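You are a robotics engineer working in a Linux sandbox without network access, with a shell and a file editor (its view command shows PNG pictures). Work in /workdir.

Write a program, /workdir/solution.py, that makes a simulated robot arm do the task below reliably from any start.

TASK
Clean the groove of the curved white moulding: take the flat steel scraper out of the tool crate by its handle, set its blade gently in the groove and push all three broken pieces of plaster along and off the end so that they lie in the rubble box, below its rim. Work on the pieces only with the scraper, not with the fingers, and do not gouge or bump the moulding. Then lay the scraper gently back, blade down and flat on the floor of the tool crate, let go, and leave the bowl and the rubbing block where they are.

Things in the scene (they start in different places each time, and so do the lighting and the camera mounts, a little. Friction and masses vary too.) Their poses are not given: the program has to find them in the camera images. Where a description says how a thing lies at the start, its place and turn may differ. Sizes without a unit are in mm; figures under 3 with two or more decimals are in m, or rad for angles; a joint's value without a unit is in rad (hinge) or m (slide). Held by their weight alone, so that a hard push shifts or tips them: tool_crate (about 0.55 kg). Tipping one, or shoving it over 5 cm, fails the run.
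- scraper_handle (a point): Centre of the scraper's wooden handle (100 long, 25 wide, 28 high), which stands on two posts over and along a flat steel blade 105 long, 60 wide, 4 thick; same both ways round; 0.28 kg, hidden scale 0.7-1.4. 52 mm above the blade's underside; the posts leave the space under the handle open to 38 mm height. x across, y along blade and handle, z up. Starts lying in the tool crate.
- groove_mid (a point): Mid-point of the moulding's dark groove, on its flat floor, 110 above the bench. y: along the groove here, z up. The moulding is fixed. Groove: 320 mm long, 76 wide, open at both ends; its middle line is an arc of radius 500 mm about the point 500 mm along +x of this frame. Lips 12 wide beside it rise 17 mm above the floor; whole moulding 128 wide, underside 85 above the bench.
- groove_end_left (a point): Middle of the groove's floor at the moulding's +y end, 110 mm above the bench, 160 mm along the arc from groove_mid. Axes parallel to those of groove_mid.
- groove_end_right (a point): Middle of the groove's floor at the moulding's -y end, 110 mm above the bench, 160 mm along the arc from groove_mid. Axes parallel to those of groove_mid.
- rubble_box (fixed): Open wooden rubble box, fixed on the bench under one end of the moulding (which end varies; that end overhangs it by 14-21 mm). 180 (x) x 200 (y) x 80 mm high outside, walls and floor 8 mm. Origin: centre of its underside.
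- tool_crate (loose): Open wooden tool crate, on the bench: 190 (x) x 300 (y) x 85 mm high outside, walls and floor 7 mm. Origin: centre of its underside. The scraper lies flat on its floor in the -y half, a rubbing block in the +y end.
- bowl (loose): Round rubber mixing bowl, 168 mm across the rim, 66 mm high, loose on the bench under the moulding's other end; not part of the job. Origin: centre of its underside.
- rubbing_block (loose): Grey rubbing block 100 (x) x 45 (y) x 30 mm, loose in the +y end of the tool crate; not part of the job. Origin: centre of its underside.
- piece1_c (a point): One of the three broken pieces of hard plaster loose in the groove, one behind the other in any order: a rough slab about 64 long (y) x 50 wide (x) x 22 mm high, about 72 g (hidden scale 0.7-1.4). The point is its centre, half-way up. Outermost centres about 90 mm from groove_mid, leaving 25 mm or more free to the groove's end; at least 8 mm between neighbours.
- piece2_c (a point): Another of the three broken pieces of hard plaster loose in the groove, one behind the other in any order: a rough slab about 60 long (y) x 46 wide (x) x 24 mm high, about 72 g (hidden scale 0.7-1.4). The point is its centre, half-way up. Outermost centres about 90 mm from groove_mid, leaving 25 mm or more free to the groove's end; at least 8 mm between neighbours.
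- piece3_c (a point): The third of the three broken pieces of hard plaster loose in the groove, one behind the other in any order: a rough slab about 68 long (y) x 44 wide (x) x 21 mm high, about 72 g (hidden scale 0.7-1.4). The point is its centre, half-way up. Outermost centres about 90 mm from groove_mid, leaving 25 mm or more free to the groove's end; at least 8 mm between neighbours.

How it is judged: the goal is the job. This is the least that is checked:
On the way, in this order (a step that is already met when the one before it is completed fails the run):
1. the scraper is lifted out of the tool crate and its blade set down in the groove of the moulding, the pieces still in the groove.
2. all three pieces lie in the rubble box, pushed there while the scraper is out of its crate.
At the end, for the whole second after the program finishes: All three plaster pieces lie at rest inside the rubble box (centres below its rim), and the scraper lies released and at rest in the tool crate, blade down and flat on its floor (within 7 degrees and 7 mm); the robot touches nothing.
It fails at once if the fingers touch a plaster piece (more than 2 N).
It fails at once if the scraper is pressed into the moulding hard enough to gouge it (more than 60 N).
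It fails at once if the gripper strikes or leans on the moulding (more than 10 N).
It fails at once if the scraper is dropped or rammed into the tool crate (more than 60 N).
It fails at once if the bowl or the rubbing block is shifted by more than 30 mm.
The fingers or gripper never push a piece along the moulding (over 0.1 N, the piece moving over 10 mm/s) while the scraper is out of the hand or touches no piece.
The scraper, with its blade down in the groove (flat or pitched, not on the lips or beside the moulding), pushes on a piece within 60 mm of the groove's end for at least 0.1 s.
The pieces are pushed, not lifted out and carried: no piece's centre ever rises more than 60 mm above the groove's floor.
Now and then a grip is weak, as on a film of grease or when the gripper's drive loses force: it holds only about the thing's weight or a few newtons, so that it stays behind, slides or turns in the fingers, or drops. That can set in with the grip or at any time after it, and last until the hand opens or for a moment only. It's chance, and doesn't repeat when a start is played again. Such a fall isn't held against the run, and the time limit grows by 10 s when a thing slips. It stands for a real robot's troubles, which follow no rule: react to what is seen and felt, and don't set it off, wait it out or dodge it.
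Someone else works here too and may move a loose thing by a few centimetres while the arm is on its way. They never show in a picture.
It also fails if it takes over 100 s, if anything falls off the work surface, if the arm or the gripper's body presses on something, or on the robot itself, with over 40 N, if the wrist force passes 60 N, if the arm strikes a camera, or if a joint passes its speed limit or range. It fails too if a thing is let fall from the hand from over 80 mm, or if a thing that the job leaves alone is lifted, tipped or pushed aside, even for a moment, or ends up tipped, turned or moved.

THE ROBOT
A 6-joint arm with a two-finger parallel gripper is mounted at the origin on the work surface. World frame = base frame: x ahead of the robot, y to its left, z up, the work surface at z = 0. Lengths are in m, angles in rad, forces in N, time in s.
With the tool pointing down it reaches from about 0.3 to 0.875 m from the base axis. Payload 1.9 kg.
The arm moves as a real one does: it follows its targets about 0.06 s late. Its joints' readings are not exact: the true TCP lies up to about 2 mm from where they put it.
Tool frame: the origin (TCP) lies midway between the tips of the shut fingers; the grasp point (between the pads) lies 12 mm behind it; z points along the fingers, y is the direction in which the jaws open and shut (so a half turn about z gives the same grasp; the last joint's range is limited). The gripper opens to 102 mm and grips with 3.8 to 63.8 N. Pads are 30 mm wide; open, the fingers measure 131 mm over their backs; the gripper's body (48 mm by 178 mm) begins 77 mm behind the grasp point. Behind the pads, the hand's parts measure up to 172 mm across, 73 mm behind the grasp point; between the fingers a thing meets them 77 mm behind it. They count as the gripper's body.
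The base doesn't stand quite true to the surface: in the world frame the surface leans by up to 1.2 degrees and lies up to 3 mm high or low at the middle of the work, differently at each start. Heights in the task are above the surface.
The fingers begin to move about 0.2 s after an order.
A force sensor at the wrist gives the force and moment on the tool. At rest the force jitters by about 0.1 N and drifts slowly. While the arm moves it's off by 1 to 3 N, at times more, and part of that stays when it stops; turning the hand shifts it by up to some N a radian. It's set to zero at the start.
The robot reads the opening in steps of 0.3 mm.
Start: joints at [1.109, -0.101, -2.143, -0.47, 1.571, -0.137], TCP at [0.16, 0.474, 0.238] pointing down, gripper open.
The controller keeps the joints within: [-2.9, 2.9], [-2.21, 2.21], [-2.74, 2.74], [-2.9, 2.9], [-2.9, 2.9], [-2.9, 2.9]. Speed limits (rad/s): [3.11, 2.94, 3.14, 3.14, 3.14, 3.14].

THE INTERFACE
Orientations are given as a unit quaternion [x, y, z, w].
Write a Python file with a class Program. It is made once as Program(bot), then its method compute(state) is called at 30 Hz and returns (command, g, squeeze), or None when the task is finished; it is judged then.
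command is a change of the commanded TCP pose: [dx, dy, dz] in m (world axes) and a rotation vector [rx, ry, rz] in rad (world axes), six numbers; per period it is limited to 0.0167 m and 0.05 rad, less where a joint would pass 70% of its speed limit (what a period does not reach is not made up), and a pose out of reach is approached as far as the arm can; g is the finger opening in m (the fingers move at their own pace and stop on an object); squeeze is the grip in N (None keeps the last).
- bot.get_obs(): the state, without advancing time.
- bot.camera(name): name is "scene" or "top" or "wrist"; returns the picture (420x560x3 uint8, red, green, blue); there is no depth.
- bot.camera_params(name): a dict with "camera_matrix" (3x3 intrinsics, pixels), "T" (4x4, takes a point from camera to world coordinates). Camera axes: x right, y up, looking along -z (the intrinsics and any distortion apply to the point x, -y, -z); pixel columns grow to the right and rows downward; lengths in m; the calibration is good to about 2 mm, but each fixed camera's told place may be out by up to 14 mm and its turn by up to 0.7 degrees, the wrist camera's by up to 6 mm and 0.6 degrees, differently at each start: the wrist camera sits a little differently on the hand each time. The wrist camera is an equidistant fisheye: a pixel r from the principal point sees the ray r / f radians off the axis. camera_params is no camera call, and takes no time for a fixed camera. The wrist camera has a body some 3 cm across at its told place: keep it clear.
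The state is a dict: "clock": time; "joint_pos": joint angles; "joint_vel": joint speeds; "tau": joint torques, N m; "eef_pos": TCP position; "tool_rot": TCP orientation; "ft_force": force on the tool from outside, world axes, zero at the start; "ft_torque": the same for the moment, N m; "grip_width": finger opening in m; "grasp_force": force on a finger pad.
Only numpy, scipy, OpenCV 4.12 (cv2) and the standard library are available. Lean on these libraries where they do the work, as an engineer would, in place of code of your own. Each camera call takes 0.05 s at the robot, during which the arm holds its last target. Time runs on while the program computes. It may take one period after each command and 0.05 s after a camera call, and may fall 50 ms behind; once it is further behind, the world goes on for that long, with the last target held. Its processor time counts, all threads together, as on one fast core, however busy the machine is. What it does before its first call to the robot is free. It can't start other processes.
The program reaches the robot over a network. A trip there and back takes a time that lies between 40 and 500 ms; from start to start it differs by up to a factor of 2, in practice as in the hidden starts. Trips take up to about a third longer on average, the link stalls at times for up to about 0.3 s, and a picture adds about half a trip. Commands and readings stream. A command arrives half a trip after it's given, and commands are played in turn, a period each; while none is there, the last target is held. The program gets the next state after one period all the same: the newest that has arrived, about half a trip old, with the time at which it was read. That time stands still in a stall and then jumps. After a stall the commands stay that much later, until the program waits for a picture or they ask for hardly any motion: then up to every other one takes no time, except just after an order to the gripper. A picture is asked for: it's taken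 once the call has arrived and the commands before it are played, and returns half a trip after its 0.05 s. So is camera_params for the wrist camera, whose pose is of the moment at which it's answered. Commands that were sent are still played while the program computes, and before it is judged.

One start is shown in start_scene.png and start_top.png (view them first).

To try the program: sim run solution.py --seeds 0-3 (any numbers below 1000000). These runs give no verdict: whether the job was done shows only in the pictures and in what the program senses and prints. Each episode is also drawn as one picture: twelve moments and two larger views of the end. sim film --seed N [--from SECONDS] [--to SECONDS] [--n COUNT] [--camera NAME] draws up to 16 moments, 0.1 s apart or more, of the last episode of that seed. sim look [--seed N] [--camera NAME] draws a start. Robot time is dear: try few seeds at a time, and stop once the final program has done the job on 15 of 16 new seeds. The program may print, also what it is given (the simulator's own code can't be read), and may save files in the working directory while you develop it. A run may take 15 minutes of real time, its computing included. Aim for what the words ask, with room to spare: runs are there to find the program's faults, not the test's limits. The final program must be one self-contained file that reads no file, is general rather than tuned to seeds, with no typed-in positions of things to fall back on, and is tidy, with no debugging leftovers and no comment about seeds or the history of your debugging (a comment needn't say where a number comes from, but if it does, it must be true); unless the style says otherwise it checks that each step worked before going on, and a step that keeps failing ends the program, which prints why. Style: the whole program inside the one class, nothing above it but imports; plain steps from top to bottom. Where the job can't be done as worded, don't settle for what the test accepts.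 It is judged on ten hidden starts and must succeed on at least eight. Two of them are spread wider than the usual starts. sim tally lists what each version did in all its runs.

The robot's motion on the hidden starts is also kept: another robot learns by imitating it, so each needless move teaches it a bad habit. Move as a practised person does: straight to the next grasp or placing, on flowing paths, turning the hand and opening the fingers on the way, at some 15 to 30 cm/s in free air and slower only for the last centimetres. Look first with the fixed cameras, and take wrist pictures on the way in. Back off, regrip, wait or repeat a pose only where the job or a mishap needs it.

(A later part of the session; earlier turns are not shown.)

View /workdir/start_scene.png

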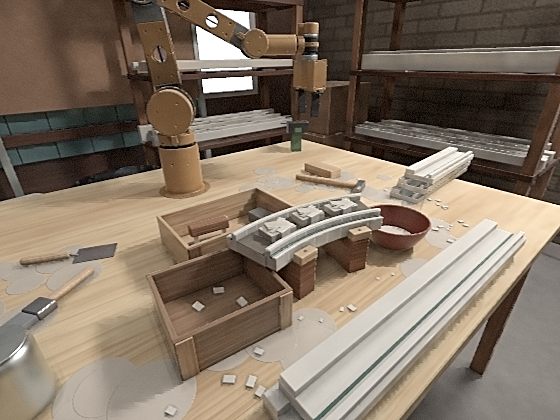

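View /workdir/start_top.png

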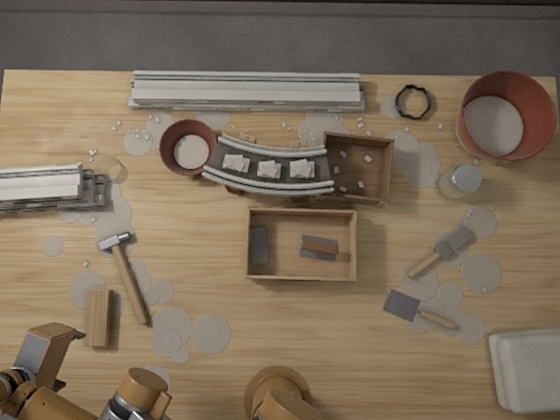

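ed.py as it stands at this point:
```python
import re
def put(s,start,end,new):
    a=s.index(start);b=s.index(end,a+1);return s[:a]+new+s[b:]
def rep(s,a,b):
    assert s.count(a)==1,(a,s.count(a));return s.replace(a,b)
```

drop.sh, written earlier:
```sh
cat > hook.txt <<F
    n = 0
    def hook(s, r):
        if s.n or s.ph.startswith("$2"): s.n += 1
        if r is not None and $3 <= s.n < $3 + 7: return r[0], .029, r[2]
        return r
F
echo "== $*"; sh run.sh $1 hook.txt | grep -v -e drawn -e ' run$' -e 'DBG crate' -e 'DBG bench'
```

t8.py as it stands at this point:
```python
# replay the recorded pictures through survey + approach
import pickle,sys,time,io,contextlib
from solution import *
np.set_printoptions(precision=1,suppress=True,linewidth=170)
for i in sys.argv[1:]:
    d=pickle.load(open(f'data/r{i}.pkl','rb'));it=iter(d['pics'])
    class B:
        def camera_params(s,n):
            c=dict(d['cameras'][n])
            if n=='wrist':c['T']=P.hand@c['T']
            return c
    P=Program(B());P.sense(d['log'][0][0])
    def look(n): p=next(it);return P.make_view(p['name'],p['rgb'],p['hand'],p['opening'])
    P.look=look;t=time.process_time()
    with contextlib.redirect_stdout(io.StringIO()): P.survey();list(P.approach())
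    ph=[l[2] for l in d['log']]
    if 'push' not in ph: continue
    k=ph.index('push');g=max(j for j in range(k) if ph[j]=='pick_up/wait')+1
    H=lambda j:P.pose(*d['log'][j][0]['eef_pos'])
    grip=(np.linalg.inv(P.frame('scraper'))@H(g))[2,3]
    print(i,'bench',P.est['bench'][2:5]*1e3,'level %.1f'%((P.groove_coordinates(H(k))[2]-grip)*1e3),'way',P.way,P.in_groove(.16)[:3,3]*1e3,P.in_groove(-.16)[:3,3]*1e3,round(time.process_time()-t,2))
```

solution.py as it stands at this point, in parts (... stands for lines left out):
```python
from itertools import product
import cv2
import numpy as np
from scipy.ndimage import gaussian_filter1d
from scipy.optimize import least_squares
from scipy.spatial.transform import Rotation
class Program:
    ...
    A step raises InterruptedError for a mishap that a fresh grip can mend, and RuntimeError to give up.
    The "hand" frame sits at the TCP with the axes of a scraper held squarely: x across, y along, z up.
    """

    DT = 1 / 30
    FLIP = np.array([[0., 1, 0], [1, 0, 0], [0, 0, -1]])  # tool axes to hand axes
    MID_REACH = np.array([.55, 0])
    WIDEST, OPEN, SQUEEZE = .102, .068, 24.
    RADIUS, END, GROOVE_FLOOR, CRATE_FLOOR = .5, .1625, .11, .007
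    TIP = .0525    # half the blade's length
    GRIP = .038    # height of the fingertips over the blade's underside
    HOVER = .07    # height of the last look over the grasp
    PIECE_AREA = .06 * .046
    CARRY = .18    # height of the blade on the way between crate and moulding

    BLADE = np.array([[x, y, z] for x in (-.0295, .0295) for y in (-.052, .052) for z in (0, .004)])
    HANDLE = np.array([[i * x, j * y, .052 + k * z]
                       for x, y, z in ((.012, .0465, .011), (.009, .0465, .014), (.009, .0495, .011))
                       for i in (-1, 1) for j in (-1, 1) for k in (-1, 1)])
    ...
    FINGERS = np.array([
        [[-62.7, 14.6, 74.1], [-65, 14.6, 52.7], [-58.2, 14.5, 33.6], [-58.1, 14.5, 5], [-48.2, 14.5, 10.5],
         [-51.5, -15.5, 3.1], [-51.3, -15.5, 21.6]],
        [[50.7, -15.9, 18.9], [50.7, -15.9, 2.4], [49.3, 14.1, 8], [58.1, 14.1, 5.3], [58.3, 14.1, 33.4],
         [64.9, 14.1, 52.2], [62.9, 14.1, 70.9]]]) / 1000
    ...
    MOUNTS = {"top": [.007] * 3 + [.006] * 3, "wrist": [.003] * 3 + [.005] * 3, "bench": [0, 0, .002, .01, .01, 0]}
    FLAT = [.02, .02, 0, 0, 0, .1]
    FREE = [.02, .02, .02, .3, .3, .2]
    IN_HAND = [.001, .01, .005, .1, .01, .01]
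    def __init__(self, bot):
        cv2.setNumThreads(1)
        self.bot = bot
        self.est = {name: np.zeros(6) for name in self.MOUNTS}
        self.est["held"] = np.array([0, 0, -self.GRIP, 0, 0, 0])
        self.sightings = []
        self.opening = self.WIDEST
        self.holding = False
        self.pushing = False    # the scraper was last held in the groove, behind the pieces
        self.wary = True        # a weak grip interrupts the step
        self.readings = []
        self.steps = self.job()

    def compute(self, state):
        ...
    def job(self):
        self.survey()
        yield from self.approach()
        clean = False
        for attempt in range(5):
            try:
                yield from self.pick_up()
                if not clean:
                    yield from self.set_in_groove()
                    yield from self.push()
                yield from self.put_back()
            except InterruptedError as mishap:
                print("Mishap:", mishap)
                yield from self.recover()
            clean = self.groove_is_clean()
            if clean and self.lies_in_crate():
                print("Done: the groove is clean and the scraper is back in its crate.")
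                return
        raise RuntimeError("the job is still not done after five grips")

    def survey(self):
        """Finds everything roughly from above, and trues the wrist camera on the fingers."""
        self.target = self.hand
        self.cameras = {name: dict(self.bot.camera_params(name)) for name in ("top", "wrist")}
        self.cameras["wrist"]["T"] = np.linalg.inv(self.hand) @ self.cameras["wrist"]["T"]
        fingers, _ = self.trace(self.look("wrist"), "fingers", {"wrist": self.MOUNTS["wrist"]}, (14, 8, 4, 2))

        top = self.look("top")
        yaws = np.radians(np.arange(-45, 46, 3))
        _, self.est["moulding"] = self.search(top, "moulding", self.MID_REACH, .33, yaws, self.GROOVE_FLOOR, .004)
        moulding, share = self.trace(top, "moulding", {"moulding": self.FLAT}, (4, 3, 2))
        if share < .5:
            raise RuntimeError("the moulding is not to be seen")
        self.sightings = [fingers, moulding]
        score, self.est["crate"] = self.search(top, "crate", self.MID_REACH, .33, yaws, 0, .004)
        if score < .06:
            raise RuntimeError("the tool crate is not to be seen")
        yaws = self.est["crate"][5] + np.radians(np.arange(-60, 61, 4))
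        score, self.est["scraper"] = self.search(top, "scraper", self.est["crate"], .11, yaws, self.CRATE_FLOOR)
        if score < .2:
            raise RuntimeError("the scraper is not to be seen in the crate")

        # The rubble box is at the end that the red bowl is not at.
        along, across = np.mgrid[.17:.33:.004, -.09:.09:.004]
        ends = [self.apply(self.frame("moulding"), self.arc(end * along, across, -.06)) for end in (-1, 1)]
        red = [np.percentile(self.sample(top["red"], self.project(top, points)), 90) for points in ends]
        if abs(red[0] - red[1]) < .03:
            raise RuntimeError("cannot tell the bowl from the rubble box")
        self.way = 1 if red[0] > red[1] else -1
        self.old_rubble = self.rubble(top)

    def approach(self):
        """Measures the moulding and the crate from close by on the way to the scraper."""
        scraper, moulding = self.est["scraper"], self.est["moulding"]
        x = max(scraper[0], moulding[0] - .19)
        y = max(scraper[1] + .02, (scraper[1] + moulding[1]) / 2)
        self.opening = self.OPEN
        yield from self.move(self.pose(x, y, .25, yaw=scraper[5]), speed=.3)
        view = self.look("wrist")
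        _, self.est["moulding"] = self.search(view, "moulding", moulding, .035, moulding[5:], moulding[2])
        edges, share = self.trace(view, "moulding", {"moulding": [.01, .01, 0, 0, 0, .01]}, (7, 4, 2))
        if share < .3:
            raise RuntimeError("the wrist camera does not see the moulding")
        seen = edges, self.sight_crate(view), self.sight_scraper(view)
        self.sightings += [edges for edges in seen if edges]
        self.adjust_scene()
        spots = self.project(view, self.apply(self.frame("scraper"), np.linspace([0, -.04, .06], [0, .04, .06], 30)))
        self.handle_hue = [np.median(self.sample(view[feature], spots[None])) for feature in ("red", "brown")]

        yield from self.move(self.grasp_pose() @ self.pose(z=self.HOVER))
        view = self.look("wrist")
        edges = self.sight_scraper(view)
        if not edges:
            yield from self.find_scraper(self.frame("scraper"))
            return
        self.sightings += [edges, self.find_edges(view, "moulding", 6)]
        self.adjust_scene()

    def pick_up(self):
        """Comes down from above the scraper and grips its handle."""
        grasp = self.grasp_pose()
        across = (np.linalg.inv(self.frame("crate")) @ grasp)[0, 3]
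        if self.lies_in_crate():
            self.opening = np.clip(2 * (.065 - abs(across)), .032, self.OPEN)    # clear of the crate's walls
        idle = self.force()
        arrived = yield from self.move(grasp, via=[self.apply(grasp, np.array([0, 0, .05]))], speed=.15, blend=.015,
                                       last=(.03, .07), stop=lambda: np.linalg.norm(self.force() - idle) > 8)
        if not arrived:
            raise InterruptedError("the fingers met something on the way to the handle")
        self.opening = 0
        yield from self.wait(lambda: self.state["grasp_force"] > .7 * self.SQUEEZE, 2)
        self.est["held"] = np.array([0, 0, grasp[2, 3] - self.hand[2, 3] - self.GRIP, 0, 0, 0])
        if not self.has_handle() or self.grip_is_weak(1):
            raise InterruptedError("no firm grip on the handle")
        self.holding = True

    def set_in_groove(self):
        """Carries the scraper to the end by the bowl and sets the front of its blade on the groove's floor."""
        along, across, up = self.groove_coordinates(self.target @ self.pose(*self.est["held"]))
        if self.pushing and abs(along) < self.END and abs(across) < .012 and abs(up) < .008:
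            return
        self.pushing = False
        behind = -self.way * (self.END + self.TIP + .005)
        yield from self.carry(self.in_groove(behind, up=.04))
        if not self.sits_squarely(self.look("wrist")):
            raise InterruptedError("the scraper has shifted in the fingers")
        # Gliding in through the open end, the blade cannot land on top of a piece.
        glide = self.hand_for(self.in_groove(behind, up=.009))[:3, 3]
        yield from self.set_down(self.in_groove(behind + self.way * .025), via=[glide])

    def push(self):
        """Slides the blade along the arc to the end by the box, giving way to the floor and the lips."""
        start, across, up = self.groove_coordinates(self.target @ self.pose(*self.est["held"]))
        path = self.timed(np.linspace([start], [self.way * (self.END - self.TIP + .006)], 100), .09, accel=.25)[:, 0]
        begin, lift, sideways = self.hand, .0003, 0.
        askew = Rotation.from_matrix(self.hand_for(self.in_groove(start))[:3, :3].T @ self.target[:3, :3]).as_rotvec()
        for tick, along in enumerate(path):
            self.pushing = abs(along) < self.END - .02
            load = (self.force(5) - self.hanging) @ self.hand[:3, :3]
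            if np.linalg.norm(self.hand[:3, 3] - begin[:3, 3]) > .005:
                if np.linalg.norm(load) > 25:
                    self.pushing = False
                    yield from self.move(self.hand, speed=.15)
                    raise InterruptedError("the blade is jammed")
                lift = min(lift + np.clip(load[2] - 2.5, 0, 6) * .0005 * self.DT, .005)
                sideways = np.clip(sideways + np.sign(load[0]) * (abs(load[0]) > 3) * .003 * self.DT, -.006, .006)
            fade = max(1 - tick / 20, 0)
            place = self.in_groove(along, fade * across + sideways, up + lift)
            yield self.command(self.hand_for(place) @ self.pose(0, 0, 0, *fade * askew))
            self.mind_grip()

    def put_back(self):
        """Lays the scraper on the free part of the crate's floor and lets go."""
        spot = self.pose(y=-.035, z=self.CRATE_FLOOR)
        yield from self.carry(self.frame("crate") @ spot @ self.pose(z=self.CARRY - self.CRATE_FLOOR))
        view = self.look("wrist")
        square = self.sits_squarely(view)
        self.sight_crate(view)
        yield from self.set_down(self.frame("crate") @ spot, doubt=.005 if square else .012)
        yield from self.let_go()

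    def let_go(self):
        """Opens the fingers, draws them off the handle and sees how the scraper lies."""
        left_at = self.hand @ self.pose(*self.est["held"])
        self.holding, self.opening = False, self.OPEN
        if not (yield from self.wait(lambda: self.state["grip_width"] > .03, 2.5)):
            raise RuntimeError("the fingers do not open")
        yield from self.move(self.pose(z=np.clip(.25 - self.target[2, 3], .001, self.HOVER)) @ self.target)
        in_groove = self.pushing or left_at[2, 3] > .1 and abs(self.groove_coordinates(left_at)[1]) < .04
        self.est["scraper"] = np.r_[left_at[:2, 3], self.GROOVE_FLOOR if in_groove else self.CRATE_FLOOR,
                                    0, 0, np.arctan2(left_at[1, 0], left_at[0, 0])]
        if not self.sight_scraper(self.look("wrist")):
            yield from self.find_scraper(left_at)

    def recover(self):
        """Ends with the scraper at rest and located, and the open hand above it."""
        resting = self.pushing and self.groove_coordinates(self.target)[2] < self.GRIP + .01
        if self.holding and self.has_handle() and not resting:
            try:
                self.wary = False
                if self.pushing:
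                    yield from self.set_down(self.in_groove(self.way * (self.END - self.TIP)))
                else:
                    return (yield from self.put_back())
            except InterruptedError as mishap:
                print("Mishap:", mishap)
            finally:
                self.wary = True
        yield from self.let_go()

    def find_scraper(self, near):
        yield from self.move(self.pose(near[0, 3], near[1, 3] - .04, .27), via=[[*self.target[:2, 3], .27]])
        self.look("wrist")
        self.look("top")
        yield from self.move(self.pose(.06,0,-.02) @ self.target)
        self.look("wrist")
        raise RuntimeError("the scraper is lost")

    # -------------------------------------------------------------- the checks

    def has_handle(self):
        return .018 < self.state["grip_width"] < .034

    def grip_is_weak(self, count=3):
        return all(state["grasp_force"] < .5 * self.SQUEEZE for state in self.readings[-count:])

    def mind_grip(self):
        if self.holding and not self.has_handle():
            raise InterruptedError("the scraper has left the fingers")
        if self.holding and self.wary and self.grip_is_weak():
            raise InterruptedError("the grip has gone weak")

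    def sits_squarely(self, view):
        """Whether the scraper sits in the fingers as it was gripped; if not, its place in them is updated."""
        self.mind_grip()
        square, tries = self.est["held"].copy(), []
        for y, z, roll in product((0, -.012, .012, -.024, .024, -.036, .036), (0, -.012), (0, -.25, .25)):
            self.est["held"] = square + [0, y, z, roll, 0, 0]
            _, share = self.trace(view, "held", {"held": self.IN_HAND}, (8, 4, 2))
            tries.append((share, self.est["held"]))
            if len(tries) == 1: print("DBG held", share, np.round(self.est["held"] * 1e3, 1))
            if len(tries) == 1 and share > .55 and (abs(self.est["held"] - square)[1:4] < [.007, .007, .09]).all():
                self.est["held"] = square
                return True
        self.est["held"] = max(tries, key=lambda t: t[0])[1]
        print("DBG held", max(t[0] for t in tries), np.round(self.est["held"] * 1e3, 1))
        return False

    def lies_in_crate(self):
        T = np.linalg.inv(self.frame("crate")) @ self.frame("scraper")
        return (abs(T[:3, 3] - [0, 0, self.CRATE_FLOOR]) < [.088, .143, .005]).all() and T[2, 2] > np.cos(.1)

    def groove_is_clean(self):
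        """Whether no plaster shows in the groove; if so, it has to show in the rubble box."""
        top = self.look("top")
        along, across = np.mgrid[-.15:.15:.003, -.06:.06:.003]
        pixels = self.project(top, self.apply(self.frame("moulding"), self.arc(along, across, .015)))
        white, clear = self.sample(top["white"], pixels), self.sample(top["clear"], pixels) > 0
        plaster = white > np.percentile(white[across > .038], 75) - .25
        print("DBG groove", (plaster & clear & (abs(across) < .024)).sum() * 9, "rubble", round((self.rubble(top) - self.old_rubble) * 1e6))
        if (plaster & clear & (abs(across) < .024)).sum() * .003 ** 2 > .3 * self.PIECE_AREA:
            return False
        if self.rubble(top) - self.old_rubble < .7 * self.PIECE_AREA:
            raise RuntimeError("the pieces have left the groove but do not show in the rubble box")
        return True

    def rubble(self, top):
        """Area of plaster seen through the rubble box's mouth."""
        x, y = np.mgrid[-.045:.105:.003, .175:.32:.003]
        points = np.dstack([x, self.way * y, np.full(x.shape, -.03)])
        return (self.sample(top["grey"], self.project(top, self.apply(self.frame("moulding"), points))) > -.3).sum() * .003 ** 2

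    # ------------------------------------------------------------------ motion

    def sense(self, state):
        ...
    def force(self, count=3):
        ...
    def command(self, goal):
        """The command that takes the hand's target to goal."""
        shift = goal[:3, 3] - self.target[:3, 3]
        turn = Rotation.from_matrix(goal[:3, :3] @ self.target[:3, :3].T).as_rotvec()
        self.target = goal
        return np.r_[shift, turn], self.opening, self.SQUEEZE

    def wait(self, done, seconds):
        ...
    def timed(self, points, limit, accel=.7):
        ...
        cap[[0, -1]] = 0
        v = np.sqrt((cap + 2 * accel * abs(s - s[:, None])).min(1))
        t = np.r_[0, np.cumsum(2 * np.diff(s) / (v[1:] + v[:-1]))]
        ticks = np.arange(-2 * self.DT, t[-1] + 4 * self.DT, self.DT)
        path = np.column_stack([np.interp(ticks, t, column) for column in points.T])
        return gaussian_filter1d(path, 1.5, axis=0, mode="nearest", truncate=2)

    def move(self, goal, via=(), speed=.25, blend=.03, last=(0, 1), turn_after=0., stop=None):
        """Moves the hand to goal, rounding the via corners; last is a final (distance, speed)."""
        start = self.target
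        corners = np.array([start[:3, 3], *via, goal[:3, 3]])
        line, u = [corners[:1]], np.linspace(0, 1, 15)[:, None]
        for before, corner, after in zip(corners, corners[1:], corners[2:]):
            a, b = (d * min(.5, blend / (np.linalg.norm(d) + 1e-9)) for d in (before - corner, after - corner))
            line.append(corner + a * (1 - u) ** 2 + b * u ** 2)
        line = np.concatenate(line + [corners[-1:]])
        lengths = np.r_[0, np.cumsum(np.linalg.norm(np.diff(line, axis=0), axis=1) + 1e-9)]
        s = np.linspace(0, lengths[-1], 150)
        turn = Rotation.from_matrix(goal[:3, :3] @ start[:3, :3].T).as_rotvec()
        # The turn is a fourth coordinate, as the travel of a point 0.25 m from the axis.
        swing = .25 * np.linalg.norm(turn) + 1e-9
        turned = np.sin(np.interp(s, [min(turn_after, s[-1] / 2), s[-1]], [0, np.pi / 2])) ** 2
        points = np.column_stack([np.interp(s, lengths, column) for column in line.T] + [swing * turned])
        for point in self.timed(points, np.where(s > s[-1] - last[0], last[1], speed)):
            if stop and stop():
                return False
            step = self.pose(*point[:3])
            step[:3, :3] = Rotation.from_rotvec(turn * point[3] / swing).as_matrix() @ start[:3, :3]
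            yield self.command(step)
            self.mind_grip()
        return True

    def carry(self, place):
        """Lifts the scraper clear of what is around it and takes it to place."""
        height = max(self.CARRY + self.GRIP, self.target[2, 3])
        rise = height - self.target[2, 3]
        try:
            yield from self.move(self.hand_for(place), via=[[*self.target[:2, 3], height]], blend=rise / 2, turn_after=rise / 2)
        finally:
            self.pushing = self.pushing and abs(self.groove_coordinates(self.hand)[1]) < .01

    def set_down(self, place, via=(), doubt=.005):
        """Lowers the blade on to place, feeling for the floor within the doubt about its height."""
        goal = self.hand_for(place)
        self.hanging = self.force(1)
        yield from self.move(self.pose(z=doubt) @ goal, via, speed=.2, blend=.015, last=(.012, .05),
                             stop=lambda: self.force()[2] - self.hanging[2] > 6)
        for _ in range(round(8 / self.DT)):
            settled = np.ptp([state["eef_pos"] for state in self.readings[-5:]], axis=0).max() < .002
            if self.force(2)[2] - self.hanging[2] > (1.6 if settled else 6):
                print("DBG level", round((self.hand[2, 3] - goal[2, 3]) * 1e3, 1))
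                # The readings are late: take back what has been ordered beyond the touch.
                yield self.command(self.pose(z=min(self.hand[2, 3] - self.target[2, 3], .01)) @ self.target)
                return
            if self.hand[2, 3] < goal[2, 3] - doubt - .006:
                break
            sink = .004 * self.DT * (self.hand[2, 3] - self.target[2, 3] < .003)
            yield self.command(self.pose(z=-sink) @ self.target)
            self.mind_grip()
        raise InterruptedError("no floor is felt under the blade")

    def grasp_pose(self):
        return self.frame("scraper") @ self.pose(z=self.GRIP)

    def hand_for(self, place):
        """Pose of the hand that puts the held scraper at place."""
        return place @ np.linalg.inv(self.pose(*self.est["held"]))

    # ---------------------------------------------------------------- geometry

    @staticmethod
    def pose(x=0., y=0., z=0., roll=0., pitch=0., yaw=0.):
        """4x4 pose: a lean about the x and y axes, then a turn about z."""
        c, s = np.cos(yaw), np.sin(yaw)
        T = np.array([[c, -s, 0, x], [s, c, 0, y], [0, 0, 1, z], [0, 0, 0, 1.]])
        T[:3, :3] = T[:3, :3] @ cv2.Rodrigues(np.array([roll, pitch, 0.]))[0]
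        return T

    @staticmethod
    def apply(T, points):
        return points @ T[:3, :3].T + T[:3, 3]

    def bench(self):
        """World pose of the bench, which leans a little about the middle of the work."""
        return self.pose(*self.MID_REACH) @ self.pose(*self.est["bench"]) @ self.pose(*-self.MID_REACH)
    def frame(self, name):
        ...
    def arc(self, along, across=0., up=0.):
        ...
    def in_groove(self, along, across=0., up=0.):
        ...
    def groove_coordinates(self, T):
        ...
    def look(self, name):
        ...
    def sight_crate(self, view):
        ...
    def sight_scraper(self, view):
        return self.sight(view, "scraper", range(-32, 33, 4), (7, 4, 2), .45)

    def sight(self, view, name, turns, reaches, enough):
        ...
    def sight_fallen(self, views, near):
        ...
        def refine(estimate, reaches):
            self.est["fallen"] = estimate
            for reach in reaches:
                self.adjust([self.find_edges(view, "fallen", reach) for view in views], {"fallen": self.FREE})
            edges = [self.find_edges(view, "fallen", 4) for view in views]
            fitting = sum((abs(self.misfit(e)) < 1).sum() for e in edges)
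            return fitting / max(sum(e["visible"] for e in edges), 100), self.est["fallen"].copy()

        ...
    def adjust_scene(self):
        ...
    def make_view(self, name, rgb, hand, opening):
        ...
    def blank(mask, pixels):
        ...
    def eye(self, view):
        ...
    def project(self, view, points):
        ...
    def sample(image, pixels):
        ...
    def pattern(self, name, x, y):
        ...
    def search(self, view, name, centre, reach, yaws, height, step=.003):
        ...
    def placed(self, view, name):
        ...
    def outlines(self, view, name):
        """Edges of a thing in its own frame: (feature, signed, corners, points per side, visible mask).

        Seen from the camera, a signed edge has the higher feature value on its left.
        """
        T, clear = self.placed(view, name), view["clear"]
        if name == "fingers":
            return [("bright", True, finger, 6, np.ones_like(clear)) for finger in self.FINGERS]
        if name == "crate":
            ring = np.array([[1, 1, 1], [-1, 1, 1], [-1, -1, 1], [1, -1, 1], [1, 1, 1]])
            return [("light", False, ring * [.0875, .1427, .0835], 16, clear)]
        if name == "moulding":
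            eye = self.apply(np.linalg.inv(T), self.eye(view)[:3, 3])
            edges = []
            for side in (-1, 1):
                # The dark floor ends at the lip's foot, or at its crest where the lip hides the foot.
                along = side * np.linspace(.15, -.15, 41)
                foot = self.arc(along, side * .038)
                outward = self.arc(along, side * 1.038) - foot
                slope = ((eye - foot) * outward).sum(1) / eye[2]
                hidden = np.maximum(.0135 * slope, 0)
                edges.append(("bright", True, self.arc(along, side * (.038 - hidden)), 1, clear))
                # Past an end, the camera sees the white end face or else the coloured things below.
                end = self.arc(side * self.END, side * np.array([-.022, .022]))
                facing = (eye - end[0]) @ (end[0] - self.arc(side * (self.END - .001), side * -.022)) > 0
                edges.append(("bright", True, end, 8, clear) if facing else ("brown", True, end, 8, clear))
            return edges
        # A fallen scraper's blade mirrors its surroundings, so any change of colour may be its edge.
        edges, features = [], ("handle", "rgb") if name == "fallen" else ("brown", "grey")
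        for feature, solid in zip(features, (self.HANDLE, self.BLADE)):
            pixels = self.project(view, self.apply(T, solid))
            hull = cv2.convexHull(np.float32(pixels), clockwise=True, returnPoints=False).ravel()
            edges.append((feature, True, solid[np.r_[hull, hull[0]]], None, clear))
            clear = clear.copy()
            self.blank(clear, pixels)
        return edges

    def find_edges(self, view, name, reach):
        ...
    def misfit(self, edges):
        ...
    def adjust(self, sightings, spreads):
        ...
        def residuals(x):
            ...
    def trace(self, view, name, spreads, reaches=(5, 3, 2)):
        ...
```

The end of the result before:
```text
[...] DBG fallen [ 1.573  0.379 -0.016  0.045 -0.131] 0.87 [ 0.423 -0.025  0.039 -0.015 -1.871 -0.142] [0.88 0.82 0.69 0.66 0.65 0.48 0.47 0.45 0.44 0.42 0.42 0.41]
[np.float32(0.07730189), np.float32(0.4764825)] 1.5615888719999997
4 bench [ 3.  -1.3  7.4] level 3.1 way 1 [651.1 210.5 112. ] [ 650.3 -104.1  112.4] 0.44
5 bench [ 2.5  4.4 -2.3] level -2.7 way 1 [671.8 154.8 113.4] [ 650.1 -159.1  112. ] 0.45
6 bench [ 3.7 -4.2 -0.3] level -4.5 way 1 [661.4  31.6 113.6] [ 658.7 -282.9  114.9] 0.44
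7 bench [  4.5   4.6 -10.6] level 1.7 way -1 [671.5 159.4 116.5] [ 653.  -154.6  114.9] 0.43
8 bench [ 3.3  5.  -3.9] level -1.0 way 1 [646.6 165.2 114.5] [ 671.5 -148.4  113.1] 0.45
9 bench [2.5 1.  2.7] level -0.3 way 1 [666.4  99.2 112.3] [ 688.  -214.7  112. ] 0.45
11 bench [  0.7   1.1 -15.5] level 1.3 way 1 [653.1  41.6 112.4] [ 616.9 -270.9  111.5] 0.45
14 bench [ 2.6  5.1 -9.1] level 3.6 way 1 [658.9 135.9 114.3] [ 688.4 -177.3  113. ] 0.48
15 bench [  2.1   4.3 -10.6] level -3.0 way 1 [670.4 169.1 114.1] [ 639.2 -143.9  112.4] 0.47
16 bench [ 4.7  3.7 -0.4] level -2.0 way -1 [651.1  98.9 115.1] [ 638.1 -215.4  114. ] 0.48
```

```bash
cd /workdir; cat >> t8.py <<'E'
    if P.way==1:
        p=[p for p in d['pics'] if p['name']=='wrist' and p['opening']<.03][0];v=P.make_view('wrist',p['rgb'],p['hand'],p['opening']);v['clear'][140:]=0
        a=P.in_groove(-.1);P.trace(v,'moulding',{'moulding':[.01,0,0,0,0,0]},(8,4,2));print('     lateral err %.1f'%(P.groove_coordinates(a)[1]*1e3))
E
export OMP_NUM_THREADS=1; S="4 5 6 7 8 9 11 14 15 16"; cp solution.py keep.py
f(){ python3 t8.py $S > o.txt; echo "$1 level: $(grep -o 'level [-0-9.]*' o.txt | cut -c7- | xargs) | lat: $(grep -o 'err .*' o.txt | cut -c5- | xargs)"; cp keep.py solution.py; }
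f base
sed -i 's/\[edges, self.find_edges(view, "moulding", 6)\]/[edges]/' solution.py; f noC
sed -i 's/\[edges, self.find_edges(view, "moulding", 6)\]/[edges, self.find_edges(view, "moulding", 6), self.find_edges(view, "crate", 3)]/' solution.py; f crateC
sed -i 's/for edges in seen if edges\]/for edges in seen if edges and edges["name"]!="crate"]/' solution.py; f nocrate
sed -i 's/for edges in seen if edges\]/for edges in seen if edges and edges["name"]=="moulding"]/' solution.py; f onlymB
sed -i 's/self.sightings = \[fingers, moulding\]/self.sightings = [fingers]*4+[ moulding]/' solution.py; f fing4
sed -i 's/np.maximum(.0135 \* slope/np.maximum(.012 * slope/' solution.py; f crest12
sed -i 's/np.maximum(.0135 \* slope/np.maximum(.015 * slope/' solution.py; f crest15
python3 - <<'E'
import pickle,numpy as np
from scipy.ndimage import median_filter as mf
np.set_printoptions(precision=1,suppress=True,linewidth=170)
for i in (4,5,6,7,8,9,11,14,15,16):
    d=pickle.load(open(f'data/r{i}.pkl','rb'));F=mf(np.array([l[0]['ft_force'] for l in d['log'] if l[2]=='push']),(9,1))
    print(i,'x',F[20::14,0],'z',F[20::14,2])
E
```

```text
base level: 3.1 -2.7 -4.5 1.7 -1.0 -0.3 1.3 3.6 -3.0 -2.0 | lat: 4.2 0.1 2.7 1.1 1.9 3.8 1.9 1.4
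noC level: 2.4 -1.0 -2.7 3.1 -0.3 0.8 1.5 4.5 -1.6 -0.7 | lat: 2.8 0.3 3.0 1.6 2.5 4.9 2.1 0.9
crateC level: 2.1 -3.0 -4.3 1.9 -1.1 -0.0 1.3 2.9 -3.2 -2.1 | lat: 5.7 0.4 2.5 1.0 1.6 3.6 2.2 1.3
nocrate level: 3.1 -2.1 -3.7 1.6 -0.6 -0.6 2.5 4.7 -2.4 -2.0 | lat: 4.2 -0.1 2.2 1.2 1.6 3.3 1.7 0.9
onlymB level: 3.6 -1.9 -3.8 1.9 -0.5 0.2 3.0 4.9 -2.0 -1.8 | lat: 4.6 -0.7 1.2 0.9 0.9 2.4 1.2 0.3
fing4 level: 3.6 -2.4 -4.4 1.3 -0.6 -0.1 1.6 3.6 -3.0 -1.8 | lat: 4.3 0.4 2.2 1.7 1.7 3.8 1.6 1.4
crest12 level: 3.6 -3.0 -4.6 1.8 -0.6 -0.0 1.4 3.7 -3.4 -2.0 | lat: 5.4 0.6 3.2 1.7 2.2 4.7 2.3 1.9
crest15 level: 2.9 -2.5 -4.4 1.7 -1.3 -0.5 1.0 3.5 -2.9 -1.9 | lat: 3.2 -1.2 2.2 0.7 1.5 2.8 1.4 0.8
4 x [ 0.8  0.8  0.3  0.1 -0.1 -0.2  0.5 -0. ] z [-1.3 -2.  -1.7 -2.6 -2.  -2.7 -2.6 -2.1]
5 x [ 0.4  0.2  0.2  0.  -0.3  0.3 -1.  -0.3] z [-2.3 -2.8 -2.3  0.2  2.5  2.2  2.4  4.9]
6 x [-0.5 -0.2 -1.1 -0.3 -0.5 -0.1 -0.1 -0.9] z [-1.6 -2.7 -2.  -0.8  2.2  1.3  0.9  1.3]
7 x [ 0.2 -0.4  0.4  1.2  0.3 -0.5  0.6 -0. ] z [-1.3 -1.8 -1.8 -1.7 -2.6 -1.8 -1.6 -1.8]
8 x [0.8 1.1 0.8 0.8 0.3 0.5 0.4 0.2] z [-3.  -3.4 -3.  -3.8 -4.  -2.9 -3.3 -3.9]
9 x [-0.1  0.4 -0.3  0.3  0.2 -0.8 -0.6  0.1] z [-3.2 -3.6 -3.3 -3.6 -3.6 -3.  -3.7 -3.8]
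11 x [ 0.6 -0.   0.6 -0.6 -0.   0.5 -0.8 -0.3] z [-0.8 -2.  -2.2 -2.6 -1.1 -2.  -2.2 -2.1]
14 x [ 0.8  0.2 -0.2 -0.   1.2  0.2  0.1 -0.2  0.2] z [-1.7 -2.  -2.2 -1.9 -2.  -2.5 -2.6 -2.5 -2. ]
15 x [ 0.   0.5  0.3  0.6 -0.5 -0.6 -0.6 -0.7] z [-3.4 -2.5 -2.8 -1.1 -0.9 -0.8  0.3  6.3]
16 x [ 0.4 -0.1  0.4  1.3  0.7  0.2  0.3  0.3] z [ 0.1 -0.6  0.1  0.3  2.  -0.7 -0.1  1.6]
```

```bash
cd /workdir; python3 - <<'E'
from ed import *
s=open('solution.py').read()
s=rep(s,'.0135 * slope','.015 * slope')
s=put(s,'        clean = False\n','    def survey(','''        pushed = False
        for _ in range(6):
            try:
                yield from self.pick_up()
                if not pushed and self.grip is None:
                    yield from self.set_in_groove()
                    yield from self.push()
                    pushed = True
                yield from self.put_back()
            except InterruptedError as mishap:
                print("Mishap:", mishap)
                yield from self.recover()
            if pushed and self.lies_in_crate():
                if self.groove_is_clean():
                    print("Done: the groove is clean and the scraper is back in its crate.")
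                    return
                pushed = False
        raise RuntimeError("the job is still not done after six grips")

''')
s=rep(s,'''        self.holding = False
        self.pushing''','''        self.holding = False
        self.grip = None        # pose of the hand on a fallen scraper that cannot be gripped squarely
        self.pushing''')
s=rep(s,'''        self.est["held"] = np.array([0, 0, grasp[2, 3] - self.hand[2, 3] - self.GRIP, 0, 0, 0])
''','''        reached = self.pose(z=self.hand[2, 3] - grasp[2, 3]) @ grasp
        self.est["held"] = self.parameters(np.linalg.inv(reached) @ self.frame("scraper"))
''')
s=put(s,'        start, across, up = self.groove','    def put_back','''        start, across, up = self.groove_coordinates(self.target @ self.pose(*self.est["held"]))
        finish = self.way * (self.END - self.TIP + .006)
        askew = self.parameters(np.linalg.inv(self.hand_for(self.in_groove(start))) @ self.target)[5]
        begin, lift, sideways = self.hand, .0005, 0.
        for along in self.timed(np.linspace([start], [finish], 100), .09, accel=.25)[:, 0]:
            self.pushing = abs(along) < self.END - .02
            load = (self.force(5) - self.hanging) @ self.hand[:3, :3]
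            if np.linalg.norm(self.hand[:3, 3] - begin[:3, 3]) > .005:
                if np.linalg.norm(load) > 28:
                    self.pushing = False
                    raise InterruptedError("the blade is jammed")
                lift = np.clip(lift + np.clip(load[2] - 1, -1, 6) * .0004 * self.DT, -.002, .006)
                sideways = np.clip(sideways + np.sign(load[0]) * (abs(load[0]) > 3) * .003 * self.DT, -.006, .006)
            # What the touch showed of the floor's height is mostly a lean, so it fades along the groove.
            gone = abs(along - start)
            height = up - np.clip(up, -.004, .004) * gone / .4 + lift
            unsettled = max(1 - gone / .04, 0)
            place = self.in_groove(along, unsettled * across + sideways, height) @ self.pose(yaw=unsettled * askew)
            yield self.command(self.hand_for(place))
            self.mind_grip()
        self.pushing = False

''')
s=put(s,'    def put_back','    # -------------------------------------------------------------- the checks','''    def put_back(self):
        """Lays the scraper on the free part of the crate's floor and lets go."""
        spot = self.pose(y=-.035, z=self.CRATE_FLOOR)
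        side = round(self.pose(*self.est["held"])[2, 0])
        if side:
            # Picked up on its side: stand it on a long edge of the blade, from where it settles upright.
            spot = (self.pose(y=-.02, z=self.CRATE_FLOOR, yaw=-np.pi / 2)
                    @ self.pose(x=-side * .03, pitch=-side * .8) @ self.pose(x=side * .03))
        yield from self.carry(self.frame("crate") @ self.pose(z=self.CARRY - spot[2, 3]) @ spot)
        view = self.look("wrist")
        square = not side and self.sits_as_gripped(view)
        self.sight_crate(view)
        yield from self.set_down(self.frame("crate") @ spot, doubt=.005 if square else .015)
        yield from self.let_go()

    def let_go(self):
        """Opens the fingers, draws them off the handle and sees how the scraper lies."""
        left_at = self.hand @ self.pose(*self.est["held"])
        if self.pushing and not self.has_handle():
            left_at = left_at @ self.pose(y=-self.way * self.TIP)    # the fingers slid off its front
        along, across, _ = self.groove_coordinates(left_at)
        floor = self.GROOVE_FLOOR if abs(along) < self.END and abs(across) < .064 else self.CRATE_FLOOR
        self.est["scraper"] = np.r_[left_at[:2, 3], floor, 0, 0, self.parameters(left_at)[5]]

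        self.opening = self.OPEN if self.grip is None else self.NARROW
        self.holding, self.grip = False, None
        if not (yield from self.wait(lambda: self.state["grip_width"] > .031, 2.5)):
            raise RuntimeError("the fingers do not open")
        above = self.grasp_pose() @ self.pose(z=self.HOVER)
        above[2, 3] = max(above[2, 3], self.target[2, 3])
        yield from self.move(above, via=[self.behind(self.target, .9 * (above[2, 3] - self.target[2, 3]))])
        if not self.sight_scraper(self.look("wrist")):
            yield from self.find_scraper(left_at)

    def recover(self):
        """Ends with the scraper at rest and located, and the open hand above it."""
        if self.holding and self.has_handle() and not self.pushing:
            try:
                self.wary = False
                yield from self.put_back()
                return
            except InterruptedError as mishap:
                print("Mishap:", mishap)
            finally:
                self.wary = True
        yield from self.let_go()

    def find_scraper(self, near):
        """Locates a scraper that has fallen in any attitude, and brings the open hand above it."""
        self.pushing, self.opening, views = False, self.WIDEST, []
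        for shift in (-.07, .04):
            station = self.pose(near[0, 3] + shift, near[1, 3] - .04, .26)
            yield from self.move(station, via=[[*self.target[:2, 3], .26]])
            views.append(self.look("wrist"))
        if self.sight_fallen(views, near[:3, 3]) < .4:
            raise RuntimeError("the scraper is not to be found")
        self.choose_grip()
        above = self.grasp_pose() @ self.pose(z=self.HOVER)
        yield from self.move(above, via=[[*above[:2, 3], .26]], turning=(0, .26 - above[2, 3]))

    def choose_grip(self):
        """Picks the plainest grip on the handle that keeps the gripper clear of everything else."""
        scraper, best = self.frame("scraper"), (np.inf,)
        # Of the scraper's two like ends, take the one that suits the last joint's range.
        turn = self.est["scraper"][5] - np.arctan2(scraper[1, 3], scraper[0, 3])
        if not 1 - np.pi < turn <= 1:
            self.est["scraper"] = self.est["scraper"] * [1, 1, 1, -1, -1, 1] - [0, 0, 0, 0, 0, np.sign(turn) * np.pi]
            scraper = self.frame("scraper")
        body = list(product(np.linspace(-.089, .089, 24), (-.024, -.008, .008, .024), (.085, .11, .14)))
        for side, askew, lean, depth in product((0, -1, 1), (0, -.15, .15, -.3, .3), (0, -.25, .25, -.5, .5), (.014, .006)):
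            opening = self.NARROW if side or askew or lean or depth < .014 else self.OPEN
            fingers = [(i * (opening / 2 + thick), y, z) for i in (-1, 1) for y in (-.015, 0, .015)
                       for z, thick in ((0, 0), (0, .007), (.017, .007), (.033, .007), (.05, .014), (.07, .014))]
            centre, tips = self.pose(z=.052, pitch=side * np.pi / 2), self.pose(roll=lean) @ self.pose(z=-depth)
            grip = centre @ self.pose(pitch=askew) @ tips
            tilt = np.arccos(min((scraper @ grip)[2, 2], 1))
            room = self.headroom(self.apply(scraper @ grip, np.array(body + fingers))).min()
            cost = tilt ** 2 + 2 * abs(askew) + abs(lean) + abs(side) - 10 * depth + 200 * max(.005 - room, 0)
            if tilt < .9 and room > 0 and cost < best[0]:
                best = cost, opening, grip, centre @ tips
        if best[0] == np.inf:
            raise RuntimeError("the scraper lies where the fingers cannot get at its handle")
        self.opening = best[1]
        self.grip = None if self.opening == self.OPEN else best[2:]

    def headroom(self, points):
        """Height of world points over the bench, the two boxes and the moulding."""
        x, y, z = self.apply(np.linalg.inv(self.frame("crate")), points).T
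        out = np.maximum(abs(x) - .095, abs(y) - .15)
        ground = np.where(abs(out + .0035) < .008, .085, self.CRATE_FLOOR * (out < 0))
        x, y, _ = self.apply(np.linalg.inv(self.frame("moulding")), points).T
        out = np.maximum(abs(x - self.BOX[0]) - .09, abs(self.way * y - self.BOX[1]) - .1)
        ground = np.maximum(ground, np.where(abs(out + .004) < .012, .08, .008 * (out < 0)))
        along = abs(np.arctan2(y, self.RADIUS - x)) * self.RADIUS
        across = abs(np.hypot(y, self.RADIUS - x) - self.RADIUS)
        return z - np.where((along < self.END + .005) & (across < .069), np.where(across < .033, .134, .127), ground)

''')
s=rep(s,'''        self.est["held"] = self.parameters(np.linalg.inv(reached) @ self.frame("scraper"))
''','''        held = np.linalg.inv(reached) @ self.frame("scraper") if self.grip is None else np.linalg.inv(self.grip[1])
        self.est["held"] = self.parameters(held)
''')
s=rep(s,"# pose of the hand on a fallen scraper that cannot be gripped squarely","# a makeshift grip on a fallen scraper: the hand's pose on it, open and shut")
s=rep(s,'return self.frame("scraper") @ self.pose(z=self.GRIP)','''return self.frame("scraper") @ (self.pose(z=self.GRIP) if self.grip is None else self.grip[0])

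    @staticmethod
    def behind(hand, distance):
        return hand[:3, 3] + distance * hand[:3, 2]''')
s=rep(s,'self.apply(grasp, np.array([0, 0, .05]))','self.behind(grasp, .05)')
s=s.replace('sits_squarely','sits_as_gripped')
s=rep(s,'WIDEST, OPEN, SQUEEZE = .102, .068, 24.','WIDEST, OPEN, NARROW, SQUEEZE = .102, .068, .052, 24.')
s=rep(s,"    PIECE_AREA","    BOX = .028, .242    # centre of the rubble box from the middle of the groove\n    PIECE_AREA")
s=put(s,'    def carry(','    def set_down','''    def carry(self, place):
        """Lifts the scraper clear of what is around it and takes it to place."""
        rise = max(self.CARRY + self.GRIP - self.target[2, 3], 0)
        via = [self.target[:3, 3] + [0, 0, rise]]
        if self.grip is not None:
            free = self.behind(self.target, .04)
            via = [free, free + [0, 0, rise]]
        try:
            yield from self.move(self.hand_for(place), via, blend=rise / 2, turning=(rise / 2, 0))
        except InterruptedError:
            for _ in range(6):    # brake gently
                yield self.command(self.pose(*.65 * self.stride) @ self.target)
            raise

''')
s=rep(s,'''        shift = goal[:3, 3] - self.target[:3, 3]
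''','''        self.stride = goal[:3, 3] - self.target[:3, 3]
''')
s=rep(s,'np.r_[shift, turn]','np.r_[self.stride, turn]')
s=rep(s,'turn_after=0., stop','turning=(0, 0), stop')
s=rep(s,'[min(turn_after, s[-1] / 2), s[-1]]','[min(turning[0], s[-1] / 2), s[-1] - np.clip(turning[1], 0, .8 * s[-1])]')
s=rep(s,'''rounding the via corners; last is a final (distance, speed)."""''','''rounding the via corners; returns False if stop() cut it short.

        last is a final (distance, speed); turning is the distance without a turn at the (start, end).
        """''')
s=rep(s,'''    @staticmethod
    def apply(''','''    def parameters(self, T):
        """The inverse of pose()."""
        _, _, z, w = Rotation.from_matrix(T[:3, :3]).as_quat(canonical=True)
        yaw = 2 * np.arctan2(z, w)
        lean = Rotation.from_matrix((self.pose(yaw=-yaw) @ T)[:3, :3]).as_rotvec()
        return np.r_[T[:3, 3], lean[:2], yaw]

    @staticmethod
    def apply(''')
s=rep(s,'''            return fitting / max(''','''            fitting *= self.apply(self.pose(*self.est["fallen"]), np.r_[self.BLADE, self.HANDLE])[:, 2].min() > -.005
            return fitting / max(''')
s=rep(s,'(7, 4, 2), .45)','(7, 4, 2), .53)')
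open('solution.py','w').write(s)
import pickle,numpy as np
for i in (6,14):
    q=np.array([l[0]['joint_pos'] for l in pickle.load(open(f'data/r{i}.pkl','rb'))['log']]);print(q.min(0).round(2),q.max(0).round(2))
E
sh drop.sh 16 put_back/carry 27; sh drop.sh 12 set_in_groove/carry 42;  sh drop.sh 13 set_in_groove/set_down 3
```

```text
[-0.55 -0.67 -2.5  -1.22  1.57 -2.55] [ 1.11  0.67 -1.32 -0.23  1.57 -0.14]
[-0.41 -0.4  -2.58 -1.31  1.57 -2.51] [ 1.11  0.65 -1.36 -0.37  1.58 -0.14]
== 16 put_back/carry 27
seed 16: ran (28.02 s, 1.99 s of it while the program computed)
  peaks : {'wrist_N': 5.26, 'joint_speed': 0.38}
    DBG scraper 0.64 0.71 86 [ 13.1   1.4 -23.4]
    DBG scraper 0.56 0.57 86 [ 2.  -1.  -7.5]
    DBG held 0.8604651162790697 [ -0.8   1.3 -38.4   4.2   3.9   0.3]
    DBG level -2.3
    Mishap: the grip has gone weak
    Mishap: the scraper has left the fingers
    DBG scraper 0.1 0.3 82 [-23.7   1.5 -15.6]
    DBG fallen [ 0.873  0.564 -0.162  0.033  0.262] 0.47 [ 0.621 -0.164  0.041 -0.011 -1.863  0.106] [0.35 0.24 0.24 0.21 0.05 0.   0.   0.   0.   0.   0.   0.  ]
    Gave up: the scraper lies where the fingers cannot get at its handle
== 12 set_in_groove/carry 42
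seed 12: ran (16.7 s, 2.02 s of it while the program computed)
  peaks : {'wrist_N': 5.03, 'joint_speed': 0.37}
    DBG scraper 0.7 0.8 85 [  0.2 -19.5 -35. ]
    DBG scraper 0.58 0.59 86 [ 2.1 -0.2 -8.5]
    Mishap: the grip has gone weak
    Mishap: the scraper has left the fingers
    DBG scraper 0.2 0.09 78 [ 23.8  70.8 424.1]
    DBG fallen [1.511 0.5   0.068 0.111 0.   ] 0.68 [ 0.529  0.069  0.059 -0.028 -0.681  0.019] [0.69 0.67 0.6  0.5  0.5  0.44 0.43 0.43 0.41 0.37 0.35 0.33]
    Gave up: the scraper lies where the fingers cannot get at its handle
== 13 set_in_groove/set_down 3
seed 13: ran (39.88 s, 1.96 s of it while the program computed)
  peaks : {'wrist_N': 6.99, 'joint_speed': 0.39}
    DBG scraper 0.47 0.96 76 [-14.5 -16.   47.4]
    DBG scraper 0.53 0.67 86 [ 1.4 -0.2 -2.8]
    DBG held 0.925 [ -0.7  -1.1 -38.7   5.9   3.6   0.1]
    Mishap: the grip has gone weak
    Mishap: the scraper has left the fingers
    DBG scraper 0.41 0.38 81 [ -10.9   31.4 -335.6]
    DBG fallen [ 1.443  0.709  0.292  0.063 -0.785] 0.7 [ 0.696  0.279  0.016 -0.326  0.031 -0.747] [0.73 0.65 0.38 0.35 0.35 0.27 0.25 0.23 0.21 0.21 0.21 0.2 ]
    DBG held 0.9 [ -0.6  -0.9 -34.1   9.7   3.    1.9]
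    DBG level -4.1
    DBG held 0.875 [  0.    0.5 -34.9  38.4  -8.4  -0.8]
    DBG level -1.1
    DBG scraper 0.53 0.91 86 [-1.5  0.   1.8]
    DBG groove 0 rubble 7425
    Done: the groove is clean and the scraper is back in its crate.
```

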